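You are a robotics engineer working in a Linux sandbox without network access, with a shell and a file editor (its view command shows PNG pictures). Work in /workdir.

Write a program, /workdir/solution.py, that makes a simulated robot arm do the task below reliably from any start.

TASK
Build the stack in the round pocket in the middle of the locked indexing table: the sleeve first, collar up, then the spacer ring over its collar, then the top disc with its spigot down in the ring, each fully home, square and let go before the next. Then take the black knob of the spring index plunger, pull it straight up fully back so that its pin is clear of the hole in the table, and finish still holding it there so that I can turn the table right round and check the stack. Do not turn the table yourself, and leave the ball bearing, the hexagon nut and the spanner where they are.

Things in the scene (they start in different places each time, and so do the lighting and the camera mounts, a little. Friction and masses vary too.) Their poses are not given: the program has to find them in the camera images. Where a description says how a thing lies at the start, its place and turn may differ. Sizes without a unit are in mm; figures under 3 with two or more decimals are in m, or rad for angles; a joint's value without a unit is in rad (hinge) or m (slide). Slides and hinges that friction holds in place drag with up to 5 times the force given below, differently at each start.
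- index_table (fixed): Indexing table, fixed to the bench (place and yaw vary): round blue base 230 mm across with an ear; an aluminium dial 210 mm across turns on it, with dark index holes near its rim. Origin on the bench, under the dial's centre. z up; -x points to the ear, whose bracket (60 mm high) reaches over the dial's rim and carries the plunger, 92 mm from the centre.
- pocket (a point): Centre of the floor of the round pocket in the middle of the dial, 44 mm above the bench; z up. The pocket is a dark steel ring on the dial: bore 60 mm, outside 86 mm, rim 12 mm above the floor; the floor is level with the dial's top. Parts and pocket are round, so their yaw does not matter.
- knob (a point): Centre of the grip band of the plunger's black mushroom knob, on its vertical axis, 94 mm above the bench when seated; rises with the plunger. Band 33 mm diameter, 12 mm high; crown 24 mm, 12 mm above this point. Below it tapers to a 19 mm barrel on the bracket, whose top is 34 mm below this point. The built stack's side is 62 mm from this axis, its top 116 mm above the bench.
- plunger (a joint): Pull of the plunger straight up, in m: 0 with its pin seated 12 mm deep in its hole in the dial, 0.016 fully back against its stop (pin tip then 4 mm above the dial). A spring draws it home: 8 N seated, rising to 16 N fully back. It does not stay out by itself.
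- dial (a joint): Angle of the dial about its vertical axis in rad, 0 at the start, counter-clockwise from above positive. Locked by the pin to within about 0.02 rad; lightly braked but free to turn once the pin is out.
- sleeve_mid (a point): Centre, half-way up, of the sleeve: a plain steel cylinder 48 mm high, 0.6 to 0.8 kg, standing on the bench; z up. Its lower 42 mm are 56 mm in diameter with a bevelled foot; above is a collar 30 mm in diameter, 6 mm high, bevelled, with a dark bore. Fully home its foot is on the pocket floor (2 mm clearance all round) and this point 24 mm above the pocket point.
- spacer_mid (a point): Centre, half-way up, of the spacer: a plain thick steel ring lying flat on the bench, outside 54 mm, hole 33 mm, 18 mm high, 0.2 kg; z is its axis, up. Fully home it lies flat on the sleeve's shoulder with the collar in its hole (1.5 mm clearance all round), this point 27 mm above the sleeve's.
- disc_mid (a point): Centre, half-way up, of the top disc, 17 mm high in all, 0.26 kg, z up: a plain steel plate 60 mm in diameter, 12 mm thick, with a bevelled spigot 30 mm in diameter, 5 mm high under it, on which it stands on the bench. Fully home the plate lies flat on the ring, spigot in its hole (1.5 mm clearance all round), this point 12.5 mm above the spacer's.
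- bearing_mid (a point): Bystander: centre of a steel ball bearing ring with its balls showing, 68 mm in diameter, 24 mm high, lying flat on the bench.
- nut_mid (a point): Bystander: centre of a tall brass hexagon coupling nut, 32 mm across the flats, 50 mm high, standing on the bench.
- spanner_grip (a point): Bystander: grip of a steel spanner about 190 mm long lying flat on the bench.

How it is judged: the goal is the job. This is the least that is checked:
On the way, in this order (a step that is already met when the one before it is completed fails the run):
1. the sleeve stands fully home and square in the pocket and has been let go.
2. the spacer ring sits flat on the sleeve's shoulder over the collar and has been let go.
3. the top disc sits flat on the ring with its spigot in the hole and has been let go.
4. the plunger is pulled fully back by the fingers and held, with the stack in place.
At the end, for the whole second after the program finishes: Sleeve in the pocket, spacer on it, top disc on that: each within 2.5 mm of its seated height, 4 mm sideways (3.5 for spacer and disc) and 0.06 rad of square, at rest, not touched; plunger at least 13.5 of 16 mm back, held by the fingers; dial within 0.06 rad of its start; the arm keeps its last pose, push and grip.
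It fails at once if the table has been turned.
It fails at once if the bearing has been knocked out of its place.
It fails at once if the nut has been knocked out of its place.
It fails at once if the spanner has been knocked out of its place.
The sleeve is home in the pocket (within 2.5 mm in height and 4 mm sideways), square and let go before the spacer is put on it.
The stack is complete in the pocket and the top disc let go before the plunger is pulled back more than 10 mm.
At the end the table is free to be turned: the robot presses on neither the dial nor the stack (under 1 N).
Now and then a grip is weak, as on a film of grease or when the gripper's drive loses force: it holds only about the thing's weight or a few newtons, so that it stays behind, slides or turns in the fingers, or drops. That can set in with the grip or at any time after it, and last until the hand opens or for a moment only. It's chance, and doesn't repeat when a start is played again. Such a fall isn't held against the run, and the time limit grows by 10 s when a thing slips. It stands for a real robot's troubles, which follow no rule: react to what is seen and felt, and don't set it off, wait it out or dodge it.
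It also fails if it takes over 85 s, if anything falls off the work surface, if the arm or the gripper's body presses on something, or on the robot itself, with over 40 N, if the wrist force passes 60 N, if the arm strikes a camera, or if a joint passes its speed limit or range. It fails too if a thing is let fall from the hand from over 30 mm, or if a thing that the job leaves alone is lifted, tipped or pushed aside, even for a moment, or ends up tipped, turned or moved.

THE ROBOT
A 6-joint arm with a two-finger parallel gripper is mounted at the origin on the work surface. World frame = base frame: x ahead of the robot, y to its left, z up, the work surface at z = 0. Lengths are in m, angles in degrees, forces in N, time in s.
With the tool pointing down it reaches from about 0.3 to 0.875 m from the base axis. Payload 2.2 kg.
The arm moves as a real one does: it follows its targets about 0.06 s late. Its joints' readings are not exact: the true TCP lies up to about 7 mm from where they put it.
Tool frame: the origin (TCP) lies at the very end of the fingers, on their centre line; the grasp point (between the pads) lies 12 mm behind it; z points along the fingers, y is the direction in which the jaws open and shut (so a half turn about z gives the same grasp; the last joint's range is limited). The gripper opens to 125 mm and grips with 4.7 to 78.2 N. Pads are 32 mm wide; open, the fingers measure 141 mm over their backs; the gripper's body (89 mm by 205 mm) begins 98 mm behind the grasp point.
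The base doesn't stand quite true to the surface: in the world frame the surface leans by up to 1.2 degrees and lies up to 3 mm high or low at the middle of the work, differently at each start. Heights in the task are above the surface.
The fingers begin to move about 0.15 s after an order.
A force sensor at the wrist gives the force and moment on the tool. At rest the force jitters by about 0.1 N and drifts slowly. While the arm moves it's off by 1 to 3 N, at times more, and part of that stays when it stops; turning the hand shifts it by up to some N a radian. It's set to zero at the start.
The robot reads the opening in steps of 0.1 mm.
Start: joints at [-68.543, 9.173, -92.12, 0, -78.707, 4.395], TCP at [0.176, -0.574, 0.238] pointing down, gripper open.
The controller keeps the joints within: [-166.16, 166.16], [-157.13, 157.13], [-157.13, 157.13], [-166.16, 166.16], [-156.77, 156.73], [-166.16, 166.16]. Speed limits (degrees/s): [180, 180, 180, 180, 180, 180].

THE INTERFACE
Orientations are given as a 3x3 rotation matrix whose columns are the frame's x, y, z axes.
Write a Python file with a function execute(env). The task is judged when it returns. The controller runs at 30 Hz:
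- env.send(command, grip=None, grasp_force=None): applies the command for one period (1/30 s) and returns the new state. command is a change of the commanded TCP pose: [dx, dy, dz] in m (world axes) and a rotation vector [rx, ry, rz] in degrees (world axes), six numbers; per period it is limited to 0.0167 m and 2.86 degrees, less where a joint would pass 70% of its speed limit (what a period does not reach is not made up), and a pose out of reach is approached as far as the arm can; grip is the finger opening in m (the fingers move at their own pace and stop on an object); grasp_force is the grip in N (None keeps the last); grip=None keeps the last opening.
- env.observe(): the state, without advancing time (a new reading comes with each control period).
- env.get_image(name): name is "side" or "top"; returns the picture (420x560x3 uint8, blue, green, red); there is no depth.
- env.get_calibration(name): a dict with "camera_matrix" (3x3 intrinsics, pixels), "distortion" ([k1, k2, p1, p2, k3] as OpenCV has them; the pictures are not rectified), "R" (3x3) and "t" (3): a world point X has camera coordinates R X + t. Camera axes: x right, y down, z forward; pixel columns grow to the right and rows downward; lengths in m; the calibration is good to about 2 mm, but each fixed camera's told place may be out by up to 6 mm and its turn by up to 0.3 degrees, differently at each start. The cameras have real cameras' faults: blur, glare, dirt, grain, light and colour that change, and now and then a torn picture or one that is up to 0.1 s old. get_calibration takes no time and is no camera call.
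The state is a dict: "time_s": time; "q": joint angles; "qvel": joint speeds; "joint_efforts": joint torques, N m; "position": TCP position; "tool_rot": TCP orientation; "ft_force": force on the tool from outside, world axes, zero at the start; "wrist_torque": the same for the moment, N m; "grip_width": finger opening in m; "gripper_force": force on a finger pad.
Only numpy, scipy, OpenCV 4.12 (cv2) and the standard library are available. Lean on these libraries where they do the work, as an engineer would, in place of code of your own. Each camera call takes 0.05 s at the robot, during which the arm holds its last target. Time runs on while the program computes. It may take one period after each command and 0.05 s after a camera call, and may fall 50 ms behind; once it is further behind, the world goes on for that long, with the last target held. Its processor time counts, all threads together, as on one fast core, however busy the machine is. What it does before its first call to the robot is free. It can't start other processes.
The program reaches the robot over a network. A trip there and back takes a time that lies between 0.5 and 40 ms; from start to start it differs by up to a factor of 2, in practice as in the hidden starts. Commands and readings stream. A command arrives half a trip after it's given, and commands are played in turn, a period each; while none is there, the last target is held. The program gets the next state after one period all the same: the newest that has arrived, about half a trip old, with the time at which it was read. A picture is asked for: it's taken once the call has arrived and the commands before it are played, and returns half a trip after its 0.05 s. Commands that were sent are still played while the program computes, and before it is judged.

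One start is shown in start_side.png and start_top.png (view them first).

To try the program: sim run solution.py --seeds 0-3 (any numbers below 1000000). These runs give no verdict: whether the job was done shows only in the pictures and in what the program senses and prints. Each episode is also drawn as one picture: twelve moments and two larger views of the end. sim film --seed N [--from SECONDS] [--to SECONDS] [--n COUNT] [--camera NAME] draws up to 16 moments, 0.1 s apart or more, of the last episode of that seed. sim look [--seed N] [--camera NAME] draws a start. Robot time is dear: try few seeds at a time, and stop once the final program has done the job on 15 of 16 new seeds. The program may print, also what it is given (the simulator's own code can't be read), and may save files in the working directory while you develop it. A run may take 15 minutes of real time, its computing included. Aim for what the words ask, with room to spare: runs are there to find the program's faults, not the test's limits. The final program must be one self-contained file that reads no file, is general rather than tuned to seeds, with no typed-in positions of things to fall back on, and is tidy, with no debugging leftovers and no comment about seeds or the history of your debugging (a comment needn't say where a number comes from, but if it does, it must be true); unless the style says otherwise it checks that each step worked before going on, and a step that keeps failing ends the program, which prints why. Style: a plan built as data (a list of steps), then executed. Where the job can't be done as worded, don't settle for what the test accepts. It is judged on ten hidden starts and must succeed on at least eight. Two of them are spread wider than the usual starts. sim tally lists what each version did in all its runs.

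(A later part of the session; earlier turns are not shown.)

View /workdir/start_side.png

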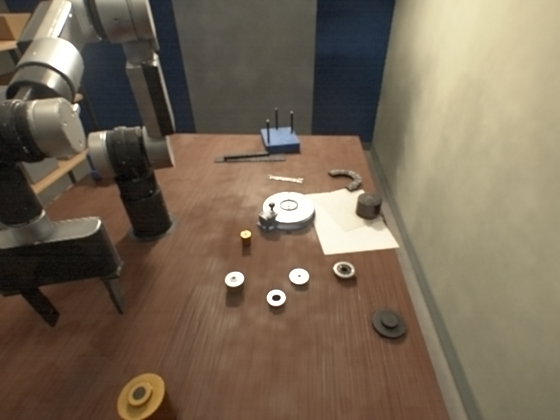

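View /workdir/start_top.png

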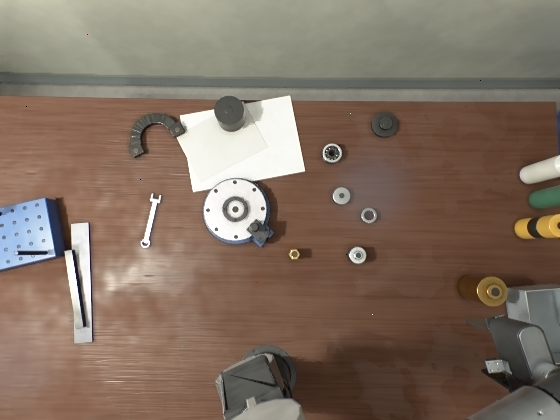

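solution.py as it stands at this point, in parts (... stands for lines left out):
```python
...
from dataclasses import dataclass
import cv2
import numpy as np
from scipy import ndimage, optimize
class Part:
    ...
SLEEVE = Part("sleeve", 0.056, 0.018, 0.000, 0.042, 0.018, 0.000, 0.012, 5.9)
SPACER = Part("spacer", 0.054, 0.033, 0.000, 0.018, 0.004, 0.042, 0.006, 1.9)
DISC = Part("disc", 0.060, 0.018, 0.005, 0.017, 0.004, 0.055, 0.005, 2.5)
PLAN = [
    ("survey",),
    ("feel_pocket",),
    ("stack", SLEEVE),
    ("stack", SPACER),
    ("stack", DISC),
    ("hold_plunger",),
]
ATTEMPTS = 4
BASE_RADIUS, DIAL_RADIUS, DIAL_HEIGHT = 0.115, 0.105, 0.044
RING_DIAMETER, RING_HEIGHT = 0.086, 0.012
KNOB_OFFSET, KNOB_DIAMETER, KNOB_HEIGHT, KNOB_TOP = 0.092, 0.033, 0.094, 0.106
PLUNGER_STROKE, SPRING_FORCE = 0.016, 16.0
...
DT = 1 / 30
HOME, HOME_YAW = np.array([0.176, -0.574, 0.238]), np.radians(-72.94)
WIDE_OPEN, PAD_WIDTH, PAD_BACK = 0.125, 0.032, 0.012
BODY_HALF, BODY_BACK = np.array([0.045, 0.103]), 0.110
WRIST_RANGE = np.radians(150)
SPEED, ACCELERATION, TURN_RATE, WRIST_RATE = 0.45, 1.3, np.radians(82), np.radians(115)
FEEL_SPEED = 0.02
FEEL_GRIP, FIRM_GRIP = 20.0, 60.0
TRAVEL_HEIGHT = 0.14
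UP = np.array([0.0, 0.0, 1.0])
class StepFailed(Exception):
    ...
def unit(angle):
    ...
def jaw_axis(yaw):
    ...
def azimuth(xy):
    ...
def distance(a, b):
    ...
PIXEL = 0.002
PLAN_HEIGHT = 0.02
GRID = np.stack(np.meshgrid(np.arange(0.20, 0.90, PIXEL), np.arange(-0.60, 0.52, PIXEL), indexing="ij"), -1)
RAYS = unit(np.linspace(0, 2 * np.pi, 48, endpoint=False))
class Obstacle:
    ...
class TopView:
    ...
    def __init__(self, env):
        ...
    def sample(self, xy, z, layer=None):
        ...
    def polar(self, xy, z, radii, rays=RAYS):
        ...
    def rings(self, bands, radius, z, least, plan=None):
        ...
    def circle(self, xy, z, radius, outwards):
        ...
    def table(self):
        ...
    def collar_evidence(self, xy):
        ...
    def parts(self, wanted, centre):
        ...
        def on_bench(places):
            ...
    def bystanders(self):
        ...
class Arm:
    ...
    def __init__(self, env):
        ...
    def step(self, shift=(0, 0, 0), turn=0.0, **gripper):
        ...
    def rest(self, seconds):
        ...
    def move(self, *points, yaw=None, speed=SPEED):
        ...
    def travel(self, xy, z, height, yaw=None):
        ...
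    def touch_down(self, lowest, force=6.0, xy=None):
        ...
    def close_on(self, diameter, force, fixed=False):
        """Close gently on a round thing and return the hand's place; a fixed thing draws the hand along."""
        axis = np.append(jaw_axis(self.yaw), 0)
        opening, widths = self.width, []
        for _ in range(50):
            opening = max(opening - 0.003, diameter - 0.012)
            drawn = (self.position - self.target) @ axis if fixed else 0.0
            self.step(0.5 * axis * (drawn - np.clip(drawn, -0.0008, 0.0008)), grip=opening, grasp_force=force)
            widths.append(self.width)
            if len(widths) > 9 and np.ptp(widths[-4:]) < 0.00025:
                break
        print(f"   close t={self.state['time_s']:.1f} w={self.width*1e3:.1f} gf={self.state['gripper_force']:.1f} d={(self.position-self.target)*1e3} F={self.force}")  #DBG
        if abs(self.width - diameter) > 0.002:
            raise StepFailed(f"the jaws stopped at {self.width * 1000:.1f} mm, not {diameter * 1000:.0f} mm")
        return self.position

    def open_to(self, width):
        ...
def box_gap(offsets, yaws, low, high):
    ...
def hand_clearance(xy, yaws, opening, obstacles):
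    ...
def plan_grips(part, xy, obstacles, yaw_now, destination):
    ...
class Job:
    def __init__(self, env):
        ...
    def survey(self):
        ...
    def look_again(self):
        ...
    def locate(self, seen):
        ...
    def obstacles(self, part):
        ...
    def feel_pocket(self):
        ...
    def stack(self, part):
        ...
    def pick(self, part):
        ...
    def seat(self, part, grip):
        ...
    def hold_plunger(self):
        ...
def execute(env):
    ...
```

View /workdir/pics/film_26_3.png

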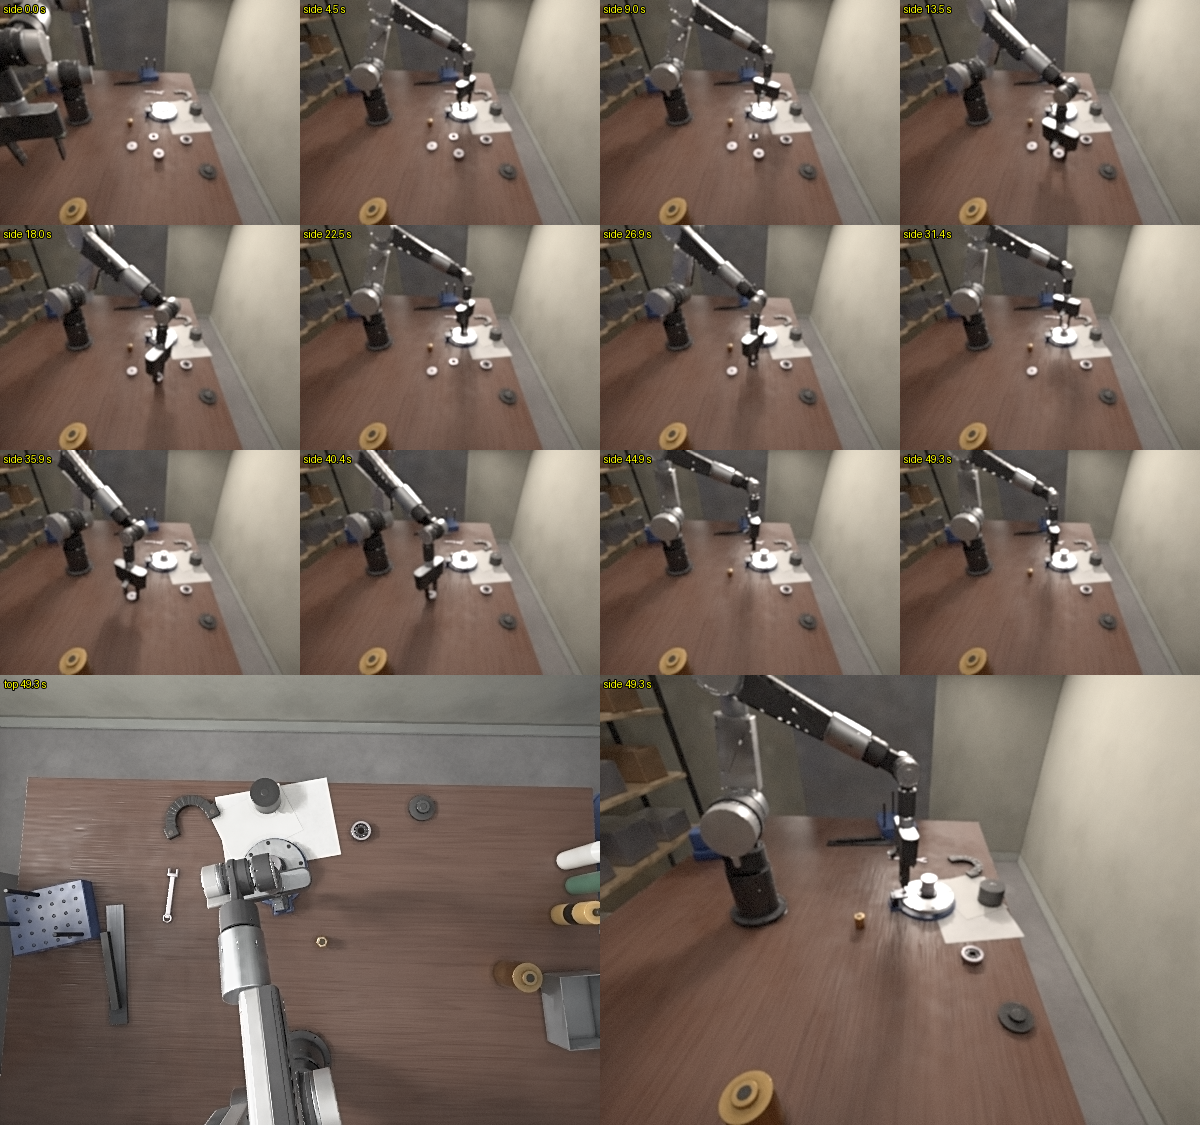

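```bash
cd /workdir; sed -i 's/if abs(self.width - diameter) > 0.002:/if not -0.0015 - force * 4e-5 < self.width - diameter < 0.002:  # the pads give a little/' solution.py
cat > dev/tail.py <<'E'

_execute = execute
def execute(env):
    import pickle,time
    log=[];imgs=[]
    class P:
        def send(s,c,**k):
            st=env.send(c,**k); log.append((np.array(c,float),k,st)); return st
        def get_image(s,n):
            im=env.get_image(n); imgs.append((len(log),n,im)); return im
        def __getattr__(s,n): return getattr(env,n)
    try: _execute(P())
    finally:
        name='/workdir/data/log_%d.pkl'%(time.time_ns()%10**14)
        pickle.dump((log,imgs,{n:env.get_calibration(n) for n in('top','side')}),open(name,'wb')); print(name)
E
cat > dev/tr.py <<'E'
import pickle,numpy as np,sys
np.set_printoptions(precision=1,suppress=True,linewidth=220,floatmode='fixed')
log=pickle.load(open(sys.argv[1],'rb'))[0]; a,b=map(float,sys.argv[2:4]); n=int(sys.argv[4]) if len(sys.argv)>4 else 1
P=np.array([.176,-.574,.238])
for i,(c,k,s) in enumerate(log):
    P=P+c[:3]
    if a<=s['time_s']<=b and i%n==0: print('%.2f'%s['time_s'],s['position']*1e3,(s['position']-P)*1e3,s['ft_force'],'%.1f %.1f'%(s['grip_width']*1e3,s['gripper_force']))
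E
cat solution.py dev/tail.py > dev/run.py; sim run dev/run.py --seeds 0-2 | grep -v seen;  sim run dev/run.py --seeds 4-6 | grep -v seen
```

```text
seed 0: ran (47.13 s, 0.18 s of it while the program computed)
  peaks (forces smoothed over 0.04 s; joint_speed as a share of its limit): {'wrist_N': 27.72, 'joint_speed': 0.54}
  printed:
    survey: done at 0.0 s
       close t=6.5 w=86.4 gf=19.9 d=[-1.189 -0.438 -0.349] F=[-0.577 -1.932 -8.557]
       close t=8.9 w=86.3 gf=20.0 d=[0.166 2.06  0.915] F=[0.036 5.357 4.189]
       pocket [0.573 0.111] [-9.711  0.617] 0.044150842663416255
    feel_pocket: done at 9.3 s
       grips [-130.  -40.] 0.08 False [ 0.568 -0.098] 0.00015084266341625768 0.008873350605533157
       close t=13.3 w=55.6 gf=20.0 d=[0.443 0.472 0.582] F=[ 1.476 -0.202 -0.873]
       close t=15.8 w=55.1 gf=60.0 d=[0.381 0.489 0.655] F=[-0.159  0.623 -0.031]
       picked -0.0016299605713832686 7.342718904566226 [ 0.062 -0.017 -0.073] 0.01865502672125307 59.98878147263895
       seated 20.2833 0.40922535665045834 [0.975 0.658] [-2.708  0.043  2.779]
    stack sleeve: done at 20.8 s
       grips [-40.  50.] 0.078 False [ 0.424 -0.103] -0.0016299605713832686 0.007012483271062488
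       close t=24.6 w=52.5 gf=20.0 d=[-0.544  0.743 -0.096] F=[-0.71   0.387 -1.642]
       close t=27.0 w=53.5 gf=60.0 d=[0.477 0.303 0.808] F=[-1.217 -0.817  0.131]
       picked -0.0014453634430142068 1.9262242372476237 [-1.021  0.44  -0.904] 0.004808260830784575 59.98600795981474
       seated 30.3833 -0.13821959820203844 [1.451 0.31 ] [-3.331 -1.149  9.363]
    stack spacer: done at 30.9 s
       grips [ 50. -40.] 0.08399999999999999 False [ 0.469 -0.307] -0.0014453634430142068 0.008835738398542724
       close t=35.3 w=59.5 gf=20.0 d=[-0.54   0.739 -0.156] F=[-0.687 -1.11  -1.09 ]
       close t=37.8 w=59.0 gf=60.0 d=[0.191 0.367 0.732] F=[-0.388  0.452 -0.295]
       picked -0.0037783458118008546 2.7886756220948383 [-0.731  0.371 -0.888] 0.0047322153190280675 59.99123007059097
       seated 41.25 0.3022367630414746 [0.39  0.556] [-3.395  0.472 10.349]
    stack disc: done at 41.8 s
       close t=44.4 w=31.9 gf=60.0 d=[-0.812  0.275  0.727] F=[-3.261 -0.427  2.169]
       pulled 45.7833 16.138717078199402 [  3.203  -0.416 -27.73 ] 0.031928
    hold_plunger: done at 45.8 s
    /workdir/data/log_23515096262735.pkl
seed 1: ran (39.68 s, 0.38 s of it while the program computed)
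  peaks (forces smoothed over 0.04 s; joint_speed as a share of its limit): {'wrist_N': 21.02, 'joint_speed': 0.45}
  printed:
    survey: done at 0.0 s
       close t=6.9 w=86.3 gf=19.9 d=[ 0.39  -1.094 -0.142] F=[ 4.564 -5.262 -9.017]
       close t=9.3 w=86.2 gf=20.0 d=[-1.108  0.085  0.657] F=[-5.814 -0.499  0.386]
       pocket [0.588 0.072] [ 1.907 -5.909] 0.039767703466108174
    feel_pocket: done at 9.7 s
       grips [115.  25.] 0.08 False [ 0.528 -0.344] -0.004232296533891823 0.014775484996389646
       close t=14.4 w=55.6 gf=20.0 d=[0.26  0.444 0.461] F=[-0.545  0.947 -0.963]
       close t=16.9 w=55.0 gf=60.0 d=[0.371 0.065 0.81 ] F=[0.332 0.581 1.095]
       picked -0.0028189477251943686 7.188143836996338 [-0.111  0.379 -0.349] 0.018809940776557853 59.93095949292183
       seated 21.85 -0.09789396583533005 [1.501 0.633] [-1.167  0.893  2.59 ]
    stack sleeve: done at 22.4 s
       grips [ 25. -65.] 0.078 False [ 0.506 -0.429] -0.0028189477251943686 0.005448972895301072
       close t=26.6 w=54.1 gf=20.0 d=[-0.133  0.699 -0.05 ] F=[ 0.35   0.955 -1.126]
       close t=29.1 w=52.3 gf=60.0 d=[0.052 0.491 0.584] F=[ 0.472  0.314 -0.053]
       picked -0.002708608773020685 2.436815311704941 [-0.185  0.209 -0.634] 0.004583719167776772 59.99970295932144
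       seated 32.95 2.429946067638661 [0.926 0.359] [-1.425  0.109  7.785]
    stack spacer: it stopped 2.4 mm from home
    Stopped: stack spacer failed 4 times.
    /workdir/data/log_23507570761628.pkl
seed 2: ran (49.33 s, 0.23 s of it while the program computed)
  peaks (forces smoothed over 0.04 s; joint_speed as a share of its limit): {'wrist_N': 27.45, 'joint_speed': 0.45}
  printed:
    survey: done at 0.0 s
       close t=6.7 w=86.4 gf=20.0 d=[-1.167  0.148 -0.814] F=[ 0.417  1.495 -7.416]
       close t=9.1 w=86.2 gf=20.0 d=[ 0.284 -1.254  1.03 ] F=[-1.227 -7.535  4.452]
       pocket [0.626 0.088] [-10.855   1.784] 0.04147807049225758
    feel_pocket: done at 9.5 s
       grips [-25.  65.] 0.08 False [ 0.541 -0.2  ] -0.0025219295077424167 0.011402332505057521
       close t=14.1 w=55.3 gf=20.0 d=[0.209 0.435 0.5  ] F=[ 0.217 -0.597 -0.756]
       close t=16.5 w=54.9 gf=60.0 d=[0.293 0.403 0.642] F=[0.067 0.308 0.421]
       picked -0.006522588794370428 6.569740519831502 [-0.083  0.033 -0.142] 0.01864183729276573 59.960355162620544
       seated 21.2667 -0.06533785682738547 [1.124 0.582] [-2.05   0.212  3.222]
    stack sleeve: done at 21.8 s
       grips [ 65. -25.] 0.078 False [ 0.49  -0.461] -0.006522588794370428 0.010438593927277584
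       close t=27.0 w=54.0 gf=20.0 d=[-0.392  0.782 -0.204] F=[-0.42  -0.256 -0.535]
       close t=29.4 w=52.4 gf=60.0 d=[-0.015  0.488  0.539] F=[-0.243 -0.045 -0.262]
       picked -0.010822663839038283 2.5696019608297447 [-0.377  0.294 -0.743] 0.004539098956110727 59.97717087831916
       seated 33.6 -0.23997331113322085 [1.458 0.559] [-1.672  0.233  7.239]
    stack spacer: done at 34.1 s
       grips [ -25. -115.] 0.08399999999999999 False [ 0.461 -0.142] -0.006522588794370428 0.005789266911248073
       close t=37.8 w=59.5 gf=20.0 d=[-0.178  0.555  0.121] F=[ 0.282  0.241 -0.012]
       close t=40.2 w=59.0 gf=60.0 d=[0.035 0.37  0.58 ] F=[-0.415 -0.119  0.52 ]
       picked -0.005618380438755082 2.6249430974379755 [-0.213  0.186 -0.459] 0.0045796503477014295 59.98985007405281
       seated 43.4 -0.2558293561072539 [1.089 0.149] [-2.333 -0.313 11.563]
    stack disc: done at 43.9 s
       close t=46.6 w=31.9 gf=60.0 d=[-0.852 -0.002  0.526] F=[-3.202 -0.961  2.607]
       pulled 47.9667 16.14297559771305 [  3.026  -1.695 -27.868] 0.031928
    hold_plunger: done at 48.0 s
    /workdir/data/log_23520582372784.pkl
seed 0 drawn, picture: /workdir/pics/film_29_0.png
seed 1 drawn, picture: /workdir/pics/film_29_1.png
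seed 2 drawn, picture: /workdir/pics/film_29_2.png
3 run
seed 4: ran (48.16 s, 0.22 s of it while the program computed)
  peaks (forces smoothed over 0.04 s; joint_speed as a share of its limit): {'wrist_N': 27.19, 'joint_speed': 0.45}
  printed:
    survey: done at 0.0 s
       close t=6.8 w=86.3 gf=20.0 d=[-0.719  0.397  0.2  ] F=[-1.747  2.221 -1.735]
       close t=9.2 w=86.2 gf=20.0 d=[0.722 0.853 0.556] F=[ 0.89   0.658 -1.809]
       pocket [0.698 0.051] [1.083 4.891] 0.0415341081191817
    feel_pocket: done at 9.6 s
       grips [-25.  65.] 0.08 False [ 0.538 -0.237] -0.002465891880818298 0.012233850447815553
       close t=13.8 w=55.7 gf=20.0 d=[0.196 0.349 0.582] F=[ 0.205 -0.253 -0.398]
       close t=16.1 w=55.2 gf=60.0 d=[0.437 0.309 0.813] F=[0.852 0.254 1.686]
       picked 0.0002795475250324999 6.632252927787581 [-0.241  0.04  -0.231] 0.018812500560719855 59.93624992996047
       seated 21.05 -0.7989587374155129 [1.067 0.558] [-0.912  0.172  1.872]
    stack sleeve: done at 21.6 s
       grips [ 65. -25.] 0.078 False [ 0.552 -0.429] 0.0002795475250324999 0.008367206561948549
       close t=26.1 w=53.7 gf=20.0 d=[-0.214  0.615 -0.045] F=[ 0.849 -0.016 -0.115]
       close t=28.5 w=52.8 gf=60.0 d=[0.119 0.501 0.61 ] F=[0.404 0.067 0.235]
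       picked 0.0006650240934127135 2.465006994681921 [-0.333  0.115 -0.655] 0.004609960441865433 59.996407800827
       seated 32.55 -0.5649606900478416 [0.96  0.379] [-1.365 -0.071  6.828]
    stack spacer: done at 33.1 s
       grips [-25.  65.] 0.08399999999999999 False [ 0.591 -0.131] 0.0002795475250324999 0.006343874726169491
       close t=36.7 w=59.5 gf=20.0 d=[-0.543  0.579 -0.205] F=[ 0.446 -0.109 -1.649]
       close t=39.1 w=59.0 gf=60.0 d=[0.307 0.398 0.794] F=[0.917 0.207 0.37 ]
       picked -0.0007508889069411141 2.983097858924517 [-0.85   0.181 -0.999] 0.00479388453830136 59.981395080685616
       seated 42.25 -0.8646334276573991 [0.568 0.737] [-0.785  0.288  5.999]
    stack disc: done at 42.8 s
       close t=45.4 w=31.9 gf=60.0 d=[-0.263  0.303  0.607] F=[-0.44   0.136  1.255]
       pulled 46.8167 16.140113450584636 [  7.278   0.001 -26.786] 0.031928
    hold_plunger: done at 46.8 s
    /workdir/data/log_23594459041054.pkl
seed 5: ran (50.4 s, 0.22 s of it while the program computed)
  peaks (forces smoothed over 0.04 s; joint_speed as a share of its limit): {'wrist_N': 31.64, 'joint_speed': 0.45}
  printed:
    survey: done at 0.0 s
       close t=6.7 w=86.4 gf=20.0 d=[-0.962 -0.131 -0.113] F=[-0.207  1.125 -5.995]
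       close t=9.1 w=86.3 gf=20.0 d=[0.501 0.954 0.763] F=[ 0.436 -0.442  1.245]
       pocket [0.536 0.205] [-3.92   0.991] 0.04317394954311188
    feel_pocket: done at 9.5 s
       grips [ 10. 100.] 0.08 False [ 0.514 -0.115] -0.0008260504568881194 0.011980251836556783
       close t=14.2 w=55.6 gf=19.9 d=[0.238 0.493 0.571] F=[-0.042 -0.476  0.045]
       close t=16.5 w=55.1 gf=60.0 d=[0.318 0.442 0.682] F=[ 0.537 -0.461  1.236]
       picked -0.005520019464508984 6.1229307015537 [-0.081  0.052 -0.111] 0.01868169631795452 59.9968820396316
       seated 21.1 0.4868981415295931 [0.539 0.548] [-2.133 -1.319  5.776]
    stack sleeve: done at 21.6 s
       grips [100.  10.] 0.078 False [ 0.523 -0.262] -0.005520019464508984 0.007126060818611541
       close t=26.1 w=54.1 gf=20.0 d=[-0.421  0.622 -0.075] F=[ 0.554 -0.758 -0.61 ]
       close t=28.5 w=52.3 gf=60.0 d=[-0.064  0.44   0.507] F=[-0.413 -0.678 -0.561]
       picked -0.008947277002878213 2.4118694629361714 [-0.357  0.182 -0.582] 0.004507171971868279 59.962022784820874
       seated 32.4667 -0.2314039347852126 [1.183 0.771] [-2.094 -0.863  7.51 ]
    stack spacer: done at 33.0 s
       grips [ 10. 100.] 0.08399999999999999 False [ 0.492 -0.47 ] -0.008947277002878213 0.0089132515430568
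       close t=38.1 w=59.5 gf=20.0 d=[-0.231  0.618 -0.002] F=[ 0.14  -0.611 -0.187]
       close t=40.5 w=58.9 gf=60.0 d=[-0.108  0.443  0.543] F=[-0.254 -1.231  0.223]
       picked -0.012084408374199792 2.884940964636674 [-0.123  0.174 -0.545] 0.004543160138805709 59.99953933060169
       seated 44.5667 0.5661710736803022 [0.222 0.67 ] [-2.695 -1.247 11.193]
    stack disc: done at 45.1 s
       close t=47.7 w=31.9 gf=60.0 d=[-0.733 -0.572  0.453] F=[-2.481 -3.861  2.801]
       pulled 49.0667 16.141530383531403 [  3.159  -3.673 -27.728] 0.031928
    hold_plunger: done at 49.1 s
    /workdir/data/log_23597572721784.pkl
seed 6: ran (48.63 s, 0.19 s of it while the program computed)
  peaks (forces smoothed over 0.04 s; joint_speed as a share of its limit): {'wrist_N': 27.28, 'joint_speed': 0.45}
  printed:
    survey: done at 0.0 s
       close t=6.9 w=86.2 gf=20.0 d=[0.022 0.362 0.291] F=[-0.144  0.017 -0.881]
       close t=9.3 w=86.2 gf=20.0 d=[-0.072  1.067  0.422] F=[-1.765  0.957 -1.564]
       pocket [0.678 0.199] [-1.889  4.135] 0.04179002358921248
    feel_pocket: done at 9.7 s
       grips [ 25. 115.] 0.08 False [ 0.587 -0.118] -0.0022099764107875175 0.012222232972845325
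       close t=14.0 w=55.7 gf=20.0 d=[0.159 0.446 0.54 ] F=[-0.901 -0.375 -0.315]
       close t=16.3 w=55.2 gf=59.9 d=[0.429 0.481 0.603] F=[ 0.246 -0.676 -0.508]
       picked -0.0020394576414775687 7.018237109170171 [-0.27  -0.035 -0.063] 0.01860349009890589 59.92040637975151
       seated 21.1 -0.6048453920519878 [0.528 0.532] [-1.727 -1.237  0.006]
    stack sleeve: done at 21.6 s
       grips [115.  25.] 0.078 False [ 0.485 -0.293] -0.0020394576414775687 0.00867677689273675
       close t=26.0 w=53.4 gf=20.0 d=[-0.639  0.771 -0.173] F=[-0.304 -0.927 -1.013]
       close t=28.3 w=53.0 gf=60.0 d=[0.193 0.341 0.64 ] F=[-0.733 -0.22  -0.632]
       picked -0.000990930661764743 2.5226929679435934 [-0.833  0.429 -0.813] 0.004639826057371113 59.986255204785266
       seated 32.4667 -0.7860500199525638 [1.746 1.015] [-2.753 -0.308  6.6  ]
    stack spacer: done at 33.0 s
       grips [ 25. 115.] 0.08399999999999999 False [ 0.535 -0.195] -0.0020394576414775687 0.005599276569556711
       close t=36.9 w=59.5 gf=20.0 d=[-0.483  0.594 -0.071] F=[-0.739 -0.345 -1.077]
       close t=39.2 w=59.0 gf=60.0 d=[0.425 0.342 0.756] F=[-0.303 -0.812  0.038]
       picked -0.0013543135400577878 3.153222638790671 [-0.908  0.252 -0.827] 0.004755681614791887 59.982807487249374
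       seated 42.8 -0.6968728328743679 [0.369 0.826] [-2.166 -0.982  8.038]
    stack disc: done at 43.3 s
       close t=45.9 w=31.9 gf=60.0 d=[-0.075 -0.18   0.708] F=[-1.177 -2.281  0.984]
       pulled 47.3 16.129556883211354 [  7.733  -0.714 -26.897] 0.031928
    hold_plunger: done at 47.3 s
    /workdir/data/log_23596716329027.pkl
seed 4 drawn, picture: /workdir/pics/film_32_4.png
seed 5 drawn, picture: /workdir/pics/film_32_5.png
seed 6 drawn, picture: /workdir/pics/film_32_6.png
3 run
```

```bash
cd /workdir; python3 dev/tr.py data/log_23507570761628.pkl 29 33.4 2; echo; python3 dev/tr.py data/log_23507570761628.pkl 20.3 22.6 2;echo; python3 dev/tr.py data/log_23596716329027.pkl 31 33.3 1; echo;  python3 dev/tr.py data/log_23596716329027.pkl 45.6 48 2
```

```text
29.05 [ 505.8 -428.3    1.9] [0.1 0.5 0.6] [ 0.5  0.3 -0.1] 52.3 60.0
29.12 [ 505.7 -428.4    1.9] [ 0.0  0.4 -0.9] [0.4 0.3 0.1] 52.3 60.0
29.18 [ 505.6 -428.4    1.9] [-0.1  0.5 -4.2] [ 0.7 -0.4 -1.2] 52.3 60.0
29.25 [ 504.0 -427.2    2.5] [-1.8  1.6 -7.9] [-0.6  0.3 -3.5] 52.3 60.0
29.32 [ 503.1 -426.6    6.0] [-2.6  2.2 -6.8] [-1.1  0.5 -3.0] 52.4 24.0
29.38 [ 505.1 -428.0   11.7] [-0.6  0.8 -1.6] [ 0.0  0.6 -1.1] 52.0 60.0
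29.45 [ 507.1 -429.5   15.2] [ 1.3 -0.7  1.9] [ 0.8 -0.3 -0.3] 52.0 60.0
29.52 [ 506.8 -429.4   15.2] [ 1.1 -0.5  1.9] [ 0.5 -0.2 -1.6] 52.0 60.0
29.58 [ 505.6 -428.4   14.2] [-0.1  0.5  0.9] [-0.6  0.6 -2.9] 52.0 60.0
29.65 [ 506.3 -429.0   14.9] [ 0.6 -0.2  0.2] [ 0.6 -0.4 -1.7] 52.0 60.0
29.72 [ 506.4 -429.0   15.1] [ 0.6 -0.2 -6.7] [ 0.7 -0.3 -1.3] 52.0 60.0
29.78 [ 503.9 -427.1   15.5] [ -1.9   1.7 -19.0] [-0.0 -0.1 -5.1] 52.0 60.0
29.85 [ 501.1 -425.1   22.9] [ -4.6   3.7 -29.9] [-0.8  0.9 -5.8] 52.0 60.0
29.92 [ 502.2 -425.8   39.4] [ -3.8   1.5 -36.1] [-0.2 -1.0 -4.3] 52.0 60.0
29.98 [ 503.7 -426.9   61.8] [ -3.6  -7.0 -34.8] [ 1.1  0.1 -3.3] 52.0 60.0
30.05 [ 504.7 -426.3   86.6] [ -4.8 -19.6 -25.6] [-1.1 -2.9 -0.2] 52.0 60.0
30.12 [ 508.0 -418.7  108.5] [ -4.7 -31.1 -13.6] [-1.3 -2.8  0.9] 52.0 60.0
30.18 [ 512.9 -403.9  123.8] [ -3.9 -41.4  -2.6] [-0.4 -2.3  1.3] 52.0 60.0
30.25 [ 516.9 -382.0  131.4] [ -5.0 -49.0   5.0] [-0.7 -2.6  1.7] 52.0 60.0
30.32 [ 520.6 -353.0  132.6] [ -6.2 -49.4   6.2] [ 0.6 -1.4 -0.3] 52.0 60.0
30.38 [ 524.3 -320.4  130.6] [ -7.5 -46.4   4.2] [ 0.2  1.7 -2.2] 52.0 60.0
30.45 [ 528.6 -290.0  129.7] [ -8.1 -45.5   3.3] [-0.0 -0.3 -2.2] 52.0 60.0
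30.52 [ 534.1 -260.4  130.0] [ -7.5 -45.4   3.6] [-0.4 -1.1 -2.0] 52.0 60.0
30.58 [ 539.5 -230.9  130.3] [ -7.1 -45.3   3.9] [ 0.9 -0.3 -1.1] 52.0 60.0
30.65 [ 544.6 -201.3  130.3] [ -7.0 -45.2   4.0] [-0.3  0.5 -0.9] 52.0 60.0
30.72 [ 549.6 -171.7  130.4] [ -6.9 -45.1   4.0] [-0.9  0.4 -1.5] 52.0 60.0
30.78 [ 554.7 -142.2  130.4] [ -6.8 -45.1   4.1] [-1.7 -0.9 -0.9] 52.0 60.0
30.85 [ 559.7 -112.7  130.4] [ -6.7 -45.0   4.1] [-1.1 -0.7 -1.9] 52.0 60.0
30.92 [564.7 -83.1 130.4] [ -6.6 -44.9   4.1] [ 1.4 -0.7 -2.2] 52.0 60.0
30.98 [568.7 -53.5 130.2] [ -7.6 -44.8   3.8] [-0.8 -1.0 -2.0] 52.0 60.0
31.05 [573.7 -24.0 129.7] [ -7.3 -43.3   3.4] [-0.1  0.7 -2.2] 52.0 60.0
31.12 [579.2   5.4 129.8] [ -5.5 -36.0   3.5] [ 1.1  0.9 -2.7] 52.0 60.0
31.18 [583.9  32.3 129.8] [ -3.6 -25.3   3.5] [ 0.7  3.6 -1.7] 52.0 60.0
31.25 [587.1  52.2 129.6] [ -2.1 -15.8   3.3] [ 0.6  2.9 -1.2] 52.0 60.0
31.32 [589.2  65.8 129.3] [-0.8 -6.6  3.0] [ 0.3  2.7 -1.8] 52.0 60.0
31.38 [590.4  73.2 129.1] [0.5 0.8 7.6] [ 0.1  2.6 -1.2] 52.0 60.0
31.45 [590.7  74.2 127.9] [ 0.7  1.8 16.3] [-1.6  1.0  0.3] 52.0 60.0
31.52 [593.4  73.0 122.2] [ 3.4  0.7 18.8] [ 1.4 -0.3  1.4] 52.0 60.0
31.58 [592.3  72.9 110.4] [2.3 0.5 8.6] [ 1.8  0.8 -2.7] 52.0 60.0
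31.65 [586.8  71.4  99.9] [-3.1 -1.0 -1.9] [-0.9 -0.7 -6.3] 52.0 60.0
31.72 [585.6  71.1  98.4] [-4.3 -1.3 -2.7] [-2.1 -0.6 -3.9] 52.0 60.0
31.78 [589.7  71.9 101.3] [-0.2 -0.4  1.2] [1.6 0.3 0.3] 52.0 60.0
31.85 [590.2  71.9 100.8] [ 0.2 -0.4  1.4] [ 0.4  0.0 -1.3] 52.0 60.0
31.92 [589.1  71.8 100.0] [-0.9 -0.5  1.4] [-1.3 -0.1 -2.9] 52.0 60.0
31.98 [591.1  72.2 100.8] [ 1.2 -0.2  3.2] [ 0.6  0.2 -1.1] 52.0 60.0
32.05 [591.6  72.3 100.1] [ 1.6 -0.1  3.4] [ 0.2  0.0 -1.5] 52.0 60.0
32.12 [590.9  72.1  98.6] [ 0.9 -0.2  2.8] [-0.1 -0.0 -2.3] 52.0 60.0
32.18 [590.8  72.1  97.5] [ 0.8 -0.3  2.7] [-0.1 -0.0 -1.7] 52.0 60.0
32.25 [590.7  72.1  96.4] [ 0.8 -0.2  2.4] [-0.2 -0.1 -1.6] 52.0 60.0
32.32 [590.5  72.1  95.2] [ 0.5 -0.3  2.1] [-0.2 -0.2 -1.7] 52.0 60.0
32.38 [590.3  72.3  94.2] [ 0.3 -0.0  2.0] [-0.0  0.2 -1.8] 52.0 60.0
32.45 [590.2  72.5  93.3] [0.3 0.1 1.9] [-0.1  0.2 -1.6] 52.0 60.0
32.52 [590.2  72.6  92.3] [0.2 0.2 1.9] [ 0.0  0.0 -1.6] 52.0 60.0
32.58 [590.1  72.6  91.4] [0.2 0.3 1.8] [-0.1  0.0 -1.7] 52.0 60.0
32.65 [590.1  72.7  90.5] [0.2 0.3 1.8] [ 0.0 -0.1 -1.7] 52.0 60.0
32.72 [590.1  72.7  89.6] [0.1 0.3 1.8] [-0.1 -0.1 -1.5] 52.0 60.0
32.78 [590.1  72.7  88.8] [0.1 0.4 1.9] [-0.7  0.7  3.6] 52.0 60.0
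32.85 [590.6  72.8  88.8] [0.6 0.4 2.2] [-1.0  0.2  4.6] 52.0 60.0
32.92 [590.8  72.7  88.8] [0.9 0.4 2.2] [-1.1 -0.0  6.7] 52.0 60.0
32.98 [590.9  72.7  88.8] [1.0 0.4 2.0] [-1.2 -0.0  7.6] 52.0 60.0
33.05 [590.9  72.7  88.8] [1.0 0.4 2.0] [-1.2 -0.1  7.6] 52.0 60.0
33.12 [590.9  72.7  88.8] [1.0 0.4 2.0] [-1.3  0.0  7.5] 52.0 60.0
33.18 [591.4  73.0  88.3] [1.4 0.6 1.6] [1.6 0.5 0.7] 56.5 0.0
33.25 [590.2  72.7  87.1] [0.2 0.3 0.4] [-0.5 -0.5  0.2] 71.1 0.0
33.32 [590.3  72.7  87.1] [0.3 0.4 0.3] [ 0.3 -0.1  0.3] 79.4 0.0
33.38 [590.3  72.8  87.2] [ 0.3  0.4 -3.7] [-0.1  0.0  0.5] 81.3 0.0

20.32 [588.8  72.5  75.7] [0.3 0.4 1.8] [-0.1  0.9 -6.9] 55.0 59.9
20.38 [588.8  72.5  74.9] [0.2 0.4 1.8] [ 0.1  0.9 -6.7] 55.0 59.9
20.45 [588.8  72.5  74.0] [0.2 0.4 1.8] [ 0.2  1.0 -7.0] 55.0 59.9
20.52 [588.7  72.5  73.1] [0.2 0.4 1.8] [-0.1  0.9 -6.6] 55.0 59.9
20.58 [588.7  72.5  72.3] [0.1 0.4 1.7] [-0.2  0.6 -6.7] 55.0 59.9
20.65 [588.7  72.5  71.4] [0.1 0.4 1.7] [-0.1  0.8 -6.8] 55.0 59.9
20.72 [588.7  72.5  70.6] [0.1 0.4 1.7] [-0.1  0.7 -6.6] 55.0 59.9
20.78 [588.7  72.5  69.8] [0.1 0.4 1.7] [-0.1  0.7 -6.5] 55.0 59.9
20.85 [588.7  72.5  69.0] [0.1 0.4 1.7] [-0.2  0.7 -6.7] 55.0 59.9
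20.92 [588.7  72.5  68.2] [0.1 0.4 1.7] [-0.3  0.7 -6.9] 55.0 59.9
20.98 [588.7  72.5  67.3] [0.1 0.4 1.7] [-0.1  0.8 -6.7] 55.0 59.9
21.05 [588.7  72.6  66.5] [0.1 0.5 1.7] [-0.1  0.9 -6.7] 55.0 59.9
21.12 [588.6  72.6  65.7] [0.1 0.5 1.7] [-0.1  1.0 -6.7] 55.0 59.9
21.18 [588.6  72.6  64.8] [0.1 0.4 1.7] [-0.1  0.8 -7.0] 55.0 59.9
21.25 [588.6  72.6  64.0] [0.1 0.5 1.7] [-0.0  0.9 -6.8] 55.0 59.9
21.32 [588.7  72.6  63.2] [0.1 0.5 1.7] [-0.2  0.8 -6.7] 55.0 59.9
21.38 [588.7  72.6  62.3] [0.1 0.5 1.7] [-0.1  0.8 -6.7] 55.0 59.9
21.45 [588.6  72.6  61.5] [0.1 0.5 1.6] [-0.1  0.9 -6.6] 55.0 59.9
21.52 [588.6  72.6  60.7] [0.1 0.5 1.6] [-0.2  1.0 -6.7] 55.0 59.9
21.58 [588.6  72.6  59.9] [0.1 0.5 1.7] [-0.1  0.9 -6.7] 55.0 59.9
21.65 [588.7  72.6  59.1] [0.1 0.5 1.7] [-0.0  1.1 -6.6] 55.0 59.9
21.72 [588.8  72.6  58.6] [0.2 0.5 2.0] [-1.1  0.5 -4.8] 55.0 59.9
21.78 [589.3  72.6  58.5] [0.7 0.5 2.3] [-1.0  1.2  0.2] 55.0 59.9
21.85 [589.8  72.6  58.5] [1.2 0.5 2.1] [-1.2  0.9  2.6] 55.0 59.9
21.92 [590.0  72.6  58.5] [0.9 0.3 1.3] [-1.3  0.9  2.8] 55.0 59.9
21.98 [590.0  72.6  58.5] [0.4 0.1 0.6] [-1.3  1.0  3.1] 55.0 59.9
22.05 [590.0  72.6  58.5] [0.2 0.0 0.3] [-1.5  0.9  4.6] 55.0 59.9
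22.12 [590.0  72.6  58.5] [0.2 0.0 0.3] [-1.1  0.7  3.3] 55.0 59.9
22.18 [590.0  72.6  58.5] [0.2 0.0 0.3] [-1.0  0.5  3.5] 55.0 59.9
22.25 [590.3  72.9  58.3] [0.5 0.3 0.1] [1.5 1.5 0.2] 59.5 0.0
22.32 [589.6  72.9  57.8] [-0.2  0.4 -0.4] [-0.1  0.5 -0.0] 73.0 0.0
22.38 [589.7  72.9  57.9] [-0.1  0.4 -0.3] [0.2 0.8 0.3] 78.3 0.0
22.45 [589.8  73.0  58.1] [-0.0  0.4 -5.6] [0.2 1.0 0.2] 79.6 0.0
22.52 [588.6  72.8  58.7] [ -1.2   0.2 -17.9] [ 1.0  0.9 -1.7] 79.9 0.0
22.58 [585.2  72.1  64.9] [ -4.6  -0.4 -32.0] [-0.1  1.0 -3.7] 80.0 0.0

31.00 [675.3 197.8 100.1] [-4.1 -1.5 -3.6] [-2.1 -0.7 -6.8] 53.0 60.0
31.03 [674.5 197.2  99.1] [-4.8 -2.1 -4.7] [-3.0 -1.5 -5.5] 53.0 60.0
31.07 [675.7 197.5 100.2] [-4.3 -2.1 -2.9] [-1.7 -1.1 -3.4] 53.0 60.0
31.10 [677.6 198.3 102.2] [-2.7 -1.4 -0.4] [-0.3 -0.6 -0.9] 53.0 60.0
31.13 [679.2 199.2 103.5] [-1.2 -0.6  1.4] [-0.7 -0.2 -0.4] 53.0 60.0
31.17 [680.3 199.7 103.8] [-0.1 -0.1  2.0] [ 0.1  0.5 -1.1] 53.0 60.0
31.20 [680.7 199.6 103.4] [ 0.3 -0.2  2.1] [-0.1  0.1 -1.6] 53.0 60.0
31.23 [680.5 199.2 102.8] [ 0.2 -0.5  1.9] [-0.6 -0.6 -2.0] 53.0 60.0
31.27 [680.2 199.1 102.3] [-0.2 -0.7  1.8] [-1.4 -0.8 -2.3] 53.0 60.0
31.30 [680.3 199.4 101.9] [-0.1 -0.4  1.9] [-1.3 -0.2 -2.3] 53.0 60.0
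31.33 [680.6 199.7 101.7] [ 0.2 -0.0  2.2] [-1.2  0.2 -2.0] 53.0 60.0
31.37 [681.0 199.9 101.5] [0.6 0.1 2.5] [-1.1  0.1 -1.8] 53.0 60.0
31.40 [681.4 199.8 101.3] [1.0 0.0 2.7] [-0.8 -0.1 -1.7] 53.0 60.0
31.43 [681.5 199.7 100.9] [ 1.2 -0.1  2.8] [-0.8 -0.5 -1.8] 53.0 60.0
31.47 [681.6 199.7 100.4] [ 1.2 -0.1  2.7] [-1.1 -0.5 -1.8] 53.0 60.0
31.50 [681.6 199.8  99.9] [1.2 0.1 2.7] [-1.1 -0.3 -1.9] 53.0 60.0
31.53 [681.5 200.0  99.3] [1.1 0.2 2.6] [-1.2 -0.3 -1.8] 53.0 60.0
31.57 [681.4 199.9  98.8] [1.0 0.2 2.5] [-1.2 -0.2 -1.9] 53.0 60.0
31.60 [681.3 199.8  98.2] [ 0.9 -0.0  2.4] [-1.2 -0.4 -2.1] 53.0 60.0
31.63 [681.2 199.6  97.6] [ 0.8 -0.2  2.2] [-1.1 -0.5 -1.9] 53.0 60.0
31.67 [681.1 199.6  96.9] [ 0.7 -0.2  2.1] [-0.9 -0.3 -2.2] 53.0 60.0
31.70 [680.9 199.7  96.3] [ 0.5 -0.1  2.0] [-1.1 -0.1 -1.9] 53.0 60.0
31.73 [680.8 199.8  95.8] [0.4 0.0 1.9] [-1.2  0.0 -1.9] 53.0 60.0
31.77 [680.8 199.8  95.3] [0.4 0.1 1.8] [-1.1 -0.1 -1.9] 53.0 60.0
31.80 [680.8 199.7  94.8] [ 0.4 -0.0  1.8] [-1.2 -0.2 -1.7] 53.0 60.0
31.83 [680.8 199.6  94.3] [ 0.4 -0.1  1.7] [-1.0 -0.3 -1.9] 53.0 60.0
31.87 [680.7 199.6  93.8] [ 0.4 -0.1  1.7] [-0.8 -0.4 -1.7] 53.0 60.0
31.90 [680.7 199.7  93.3] [ 0.3 -0.1  1.7] [-1.0 -0.2 -1.7] 53.0 60.0
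31.93 [680.7 199.7  92.8] [ 0.3 -0.0  1.6] [-1.3 -0.0 -1.9] 53.0 60.0
31.97 [680.7 199.8  92.4] [ 0.3 -0.0  1.6] [-1.1 -0.2 -1.8] 53.0 60.0
32.00 [680.6 199.8  91.9] [0.3 0.0 1.6] [-0.9 -0.2 -1.7] 53.0 60.0
32.03 [680.6 199.8  91.4] [0.2 0.1 1.6] [-0.8 -0.1 -1.8] 53.0 60.0
32.07 [680.6 199.9  91.0] [0.2 0.2 1.6] [-0.8  0.1 -1.5] 53.0 60.0
32.10 [680.6 200.0  90.5] [0.2 0.3 1.6] [-0.8 -0.0 -1.5] 53.0 60.0
32.13 [680.5 200.1  90.0] [0.1 0.3 1.6] [-0.8 -0.1 -1.6] 53.0 60.0
32.17 [680.5 200.1  89.6] [0.1 0.3 1.6] [-0.9 -0.1 -1.6] 53.0 60.0
32.20 [680.5 200.1  89.1] [0.1 0.3 1.6] [-1.0 -0.1 -1.6] 53.0 60.0
32.23 [680.5 200.1  88.7] [0.1 0.4 1.6] [-0.8 -0.3 -1.7] 53.0 60.0
32.27 [680.5 200.1  88.3] [0.1 0.4 1.6] [-0.9 -0.3 -1.7] 53.0 60.0
32.30 [680.5 200.2  87.8] [0.1 0.4 1.6] [-1.1 -0.3 -1.5] 53.0 60.0
32.33 [680.6 200.2  87.7] [0.2 0.4 1.9] [-1.8 -0.7 -0.2] 53.0 60.0
32.37 [680.9 200.3  87.7] [0.5 0.5 2.2] [-1.4 -0.3  2.2] 53.0 60.0
32.40 [681.0 200.3  87.7] [0.6 0.5 2.4] [-2.0 -0.3  4.2] 53.0 60.0
32.43 [681.1 200.3  87.7] [0.7 0.5 2.4] [-2.3 -0.3  5.2] 53.0 60.0
32.47 [681.1 200.3  87.6] [0.7 0.5 2.4] [-2.8 -0.3  6.6] 53.0 60.0
32.50 [681.1 200.3  87.6] [0.6 0.4 2.0] [-2.8 -0.4  7.0] 53.0 60.0
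32.53 [681.1 200.3  87.6] [0.4 0.3 1.6] [-2.9 -0.5  7.1] 53.0 60.0
32.57 [681.1 200.3  87.6] [0.3 0.2 1.1] [-2.9 -0.3  7.2] 53.0 60.0
32.60 [681.1 200.3  87.6] [0.1 0.1 0.7] [-3.0 -0.3  7.1] 53.0 60.0
32.63 [681.1 200.3  87.6] [0.0 0.0 0.3] [-2.7 -0.4  7.0] 53.0 60.0
32.67 [681.1 200.3  87.6] [0.0 0.0 0.3] [-2.5 -0.8  5.8] 53.0 60.0
32.70 [681.1 200.3  87.7] [0.0 0.0 0.3] [-2.2 -0.9  4.6] 53.0 60.0
32.73 [681.1 200.3  87.7] [0.0 0.0 0.3] [-2.0 -0.9  4.1] 53.0 60.0
32.77 [681.1 200.3  87.7] [0.0 0.0 0.3] [-1.9 -0.9  3.9] 53.0 60.0
32.80 [681.1 200.3  87.7] [0.0 0.0 0.3] [-1.9 -0.9  4.3] 53.0 60.0
32.83 [681.3 200.5  87.6] [0.1 0.2 0.2] [-1.2 -0.2  1.1] 55.1 0.0
32.87 [681.2 200.6  87.2] [ 0.1  0.3 -0.2] [-0.2  0.2  0.4] 60.7 0.0
32.90 [680.7 200.6  86.7] [-0.4  0.3 -0.7] [-1.0  0.4 -0.4] 68.1 0.0
32.93 [680.5 200.5  86.4] [-0.6  0.2 -1.0] [-1.4 -0.2 -0.3] 73.1 0.0
32.97 [680.7 200.4  86.4] [-0.5  0.2 -1.0] [-0.6 -0.1 -0.2] 75.6 0.0
33.00 [680.7 200.4  86.6] [-0.4  0.1 -2.9] [-0.9 -0.0  0.2] 76.8 0.0
33.03 [680.8 200.5  86.8] [-0.3  0.2 -6.9] [-0.4 -0.2  0.1] 77.4 0.0
33.07 [680.4 200.5  87.1] [ -0.7   0.2 -12.8] [ 0.2  0.1 -0.6] 77.7 0.0
33.10 [679.1 200.1  88.3] [ -2.0  -0.2 -20.1] [ 0.1  0.2 -2.7] 77.9 0.0
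33.13 [677.3 199.4  91.3] [ -3.8  -0.9 -25.4] [-1.4 -0.1 -4.4] 77.9 0.0
33.17 [676.1 199.0  97.4] [ -5.0  -1.3 -27.8] [-2.4 -1.0 -3.8] 78.0 0.0
33.20 [676.6 199.1 106.3] [ -4.5  -1.2 -25.2] [-2.8 -0.6 -2.0] 78.0 0.0
33.23 [678.4 199.9 117.0] [ -2.7  -0.4 -18.7] [-2.1 -0.8  0.0] 78.0 0.0
33.27 [680.9 200.8 127.5] [ -0.2   0.5 -10.2] [-0.6  0.3  3.3] 78.0 0.0
33.30 [683.3 201.7 136.3] [ 2.2  1.4 -1.5] [-0.9  0.3  5.3] 78.0 0.0

45.60 [592.8 232.7  78.4] [0.1 0.5 0.6] [ 0.0 -0.7 -0.1] 48.7 0.0
45.67 [592.9 232.7  78.5] [0.2 0.5 0.7] [ 0.1 -0.6 -0.0] 42.7 0.0
45.73 [593.0 232.7  78.5] [0.3 0.5 0.8] [ 0.1 -0.6  0.2] 36.7 0.0
45.80 [592.6 232.0  78.5] [-0.1 -0.2  0.7] [-1.1 -3.0 -0.7] 31.9 60.0
45.87 [592.6 232.0  78.5] [-0.1 -0.2  0.7] [-1.1 -2.6  1.5] 31.9 60.0
45.93 [592.6 232.0  78.5] [-0.1 -0.2  0.0] [-1.4 -1.9  1.5] 31.9 60.0
46.00 [592.6 232.0  78.5] [-0.1 -0.2 -1.3] [-1.2 -2.5  1.2] 31.9 60.0
46.07 [592.6 232.0  78.5] [-0.1 -0.2 -2.6] [ 0.6 -1.7 -4.1] 31.9 60.0
46.13 [592.5 232.0  78.6] [-0.2 -0.2 -3.8] [ 2.8 -1.2 -9.8] 31.9 60.0
46.20 [592.5 232.0  79.8] [-0.2 -0.2 -4.0] [  3.4  -1.1 -10.4] 31.9 60.0
46.27 [592.6 232.0  81.9] [-0.1 -0.2 -3.3] [  3.3  -1.7 -11.0] 31.9 60.0
46.33 [592.6 232.0  83.6] [-0.1 -0.2 -2.9] [  3.3  -1.6 -11.9] 31.9 60.0
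46.40 [592.6 232.0  85.2] [-0.1 -0.2 -2.6] [  3.5  -1.5 -12.7] 31.9 60.0
46.47 [592.7 232.0  86.8] [-0.0 -0.2 -2.3] [  3.9  -1.6 -13.3] 31.9 60.0
46.53 [592.7 232.0  88.3] [-0.0 -0.2 -2.0] [  3.8  -1.7 -14.3] 31.9 60.0
46.60 [592.7 232.0  89.6] [ 0.0 -0.2 -1.8] [  4.3  -1.5 -14.8] 31.9 60.0
46.67 [592.7 232.0  90.9] [ 0.0 -0.2 -1.6] [  4.4  -1.7 -15.5] 31.9 60.0
46.73 [592.8 232.0  92.0] [ 0.1 -0.2 -1.5] [  4.4  -1.6 -16.3] 31.9 60.0
46.80 [592.8 232.0  93.1] [ 0.1 -0.2 -1.3] [  4.6  -1.8 -16.6] 31.9 60.0
46.87 [592.8 232.0  94.1] [ 0.1 -0.2 -1.2] [  5.0  -1.8 -17.3] 31.9 60.0
46.93 [592.8 232.0  94.6] [ 0.1 -0.2 -1.5] [  6.0  -1.6 -18.3] 31.9 60.0
47.00 [592.7 232.0  94.6] [ 0.0 -0.2 -2.0] [  7.1  -1.6 -23.9] 31.9 60.0
47.07 [592.7 232.0  94.6] [ 0.0 -0.2 -2.0] [  7.8  -1.5 -26.3] 31.9 60.0
47.13 [592.7 232.0  94.6] [ 0.0 -0.2 -1.8] [  7.8  -1.5 -26.5] 31.9 60.0
47.20 [592.7 232.0  94.6] [ 0.0 -0.2 -1.6] [  7.8  -1.5 -26.3] 31.9 60.0
47.27 [592.7 232.0  94.6] [ 0.0 -0.2 -1.4] [  7.9  -1.5 -26.5] 31.9 60.0
```

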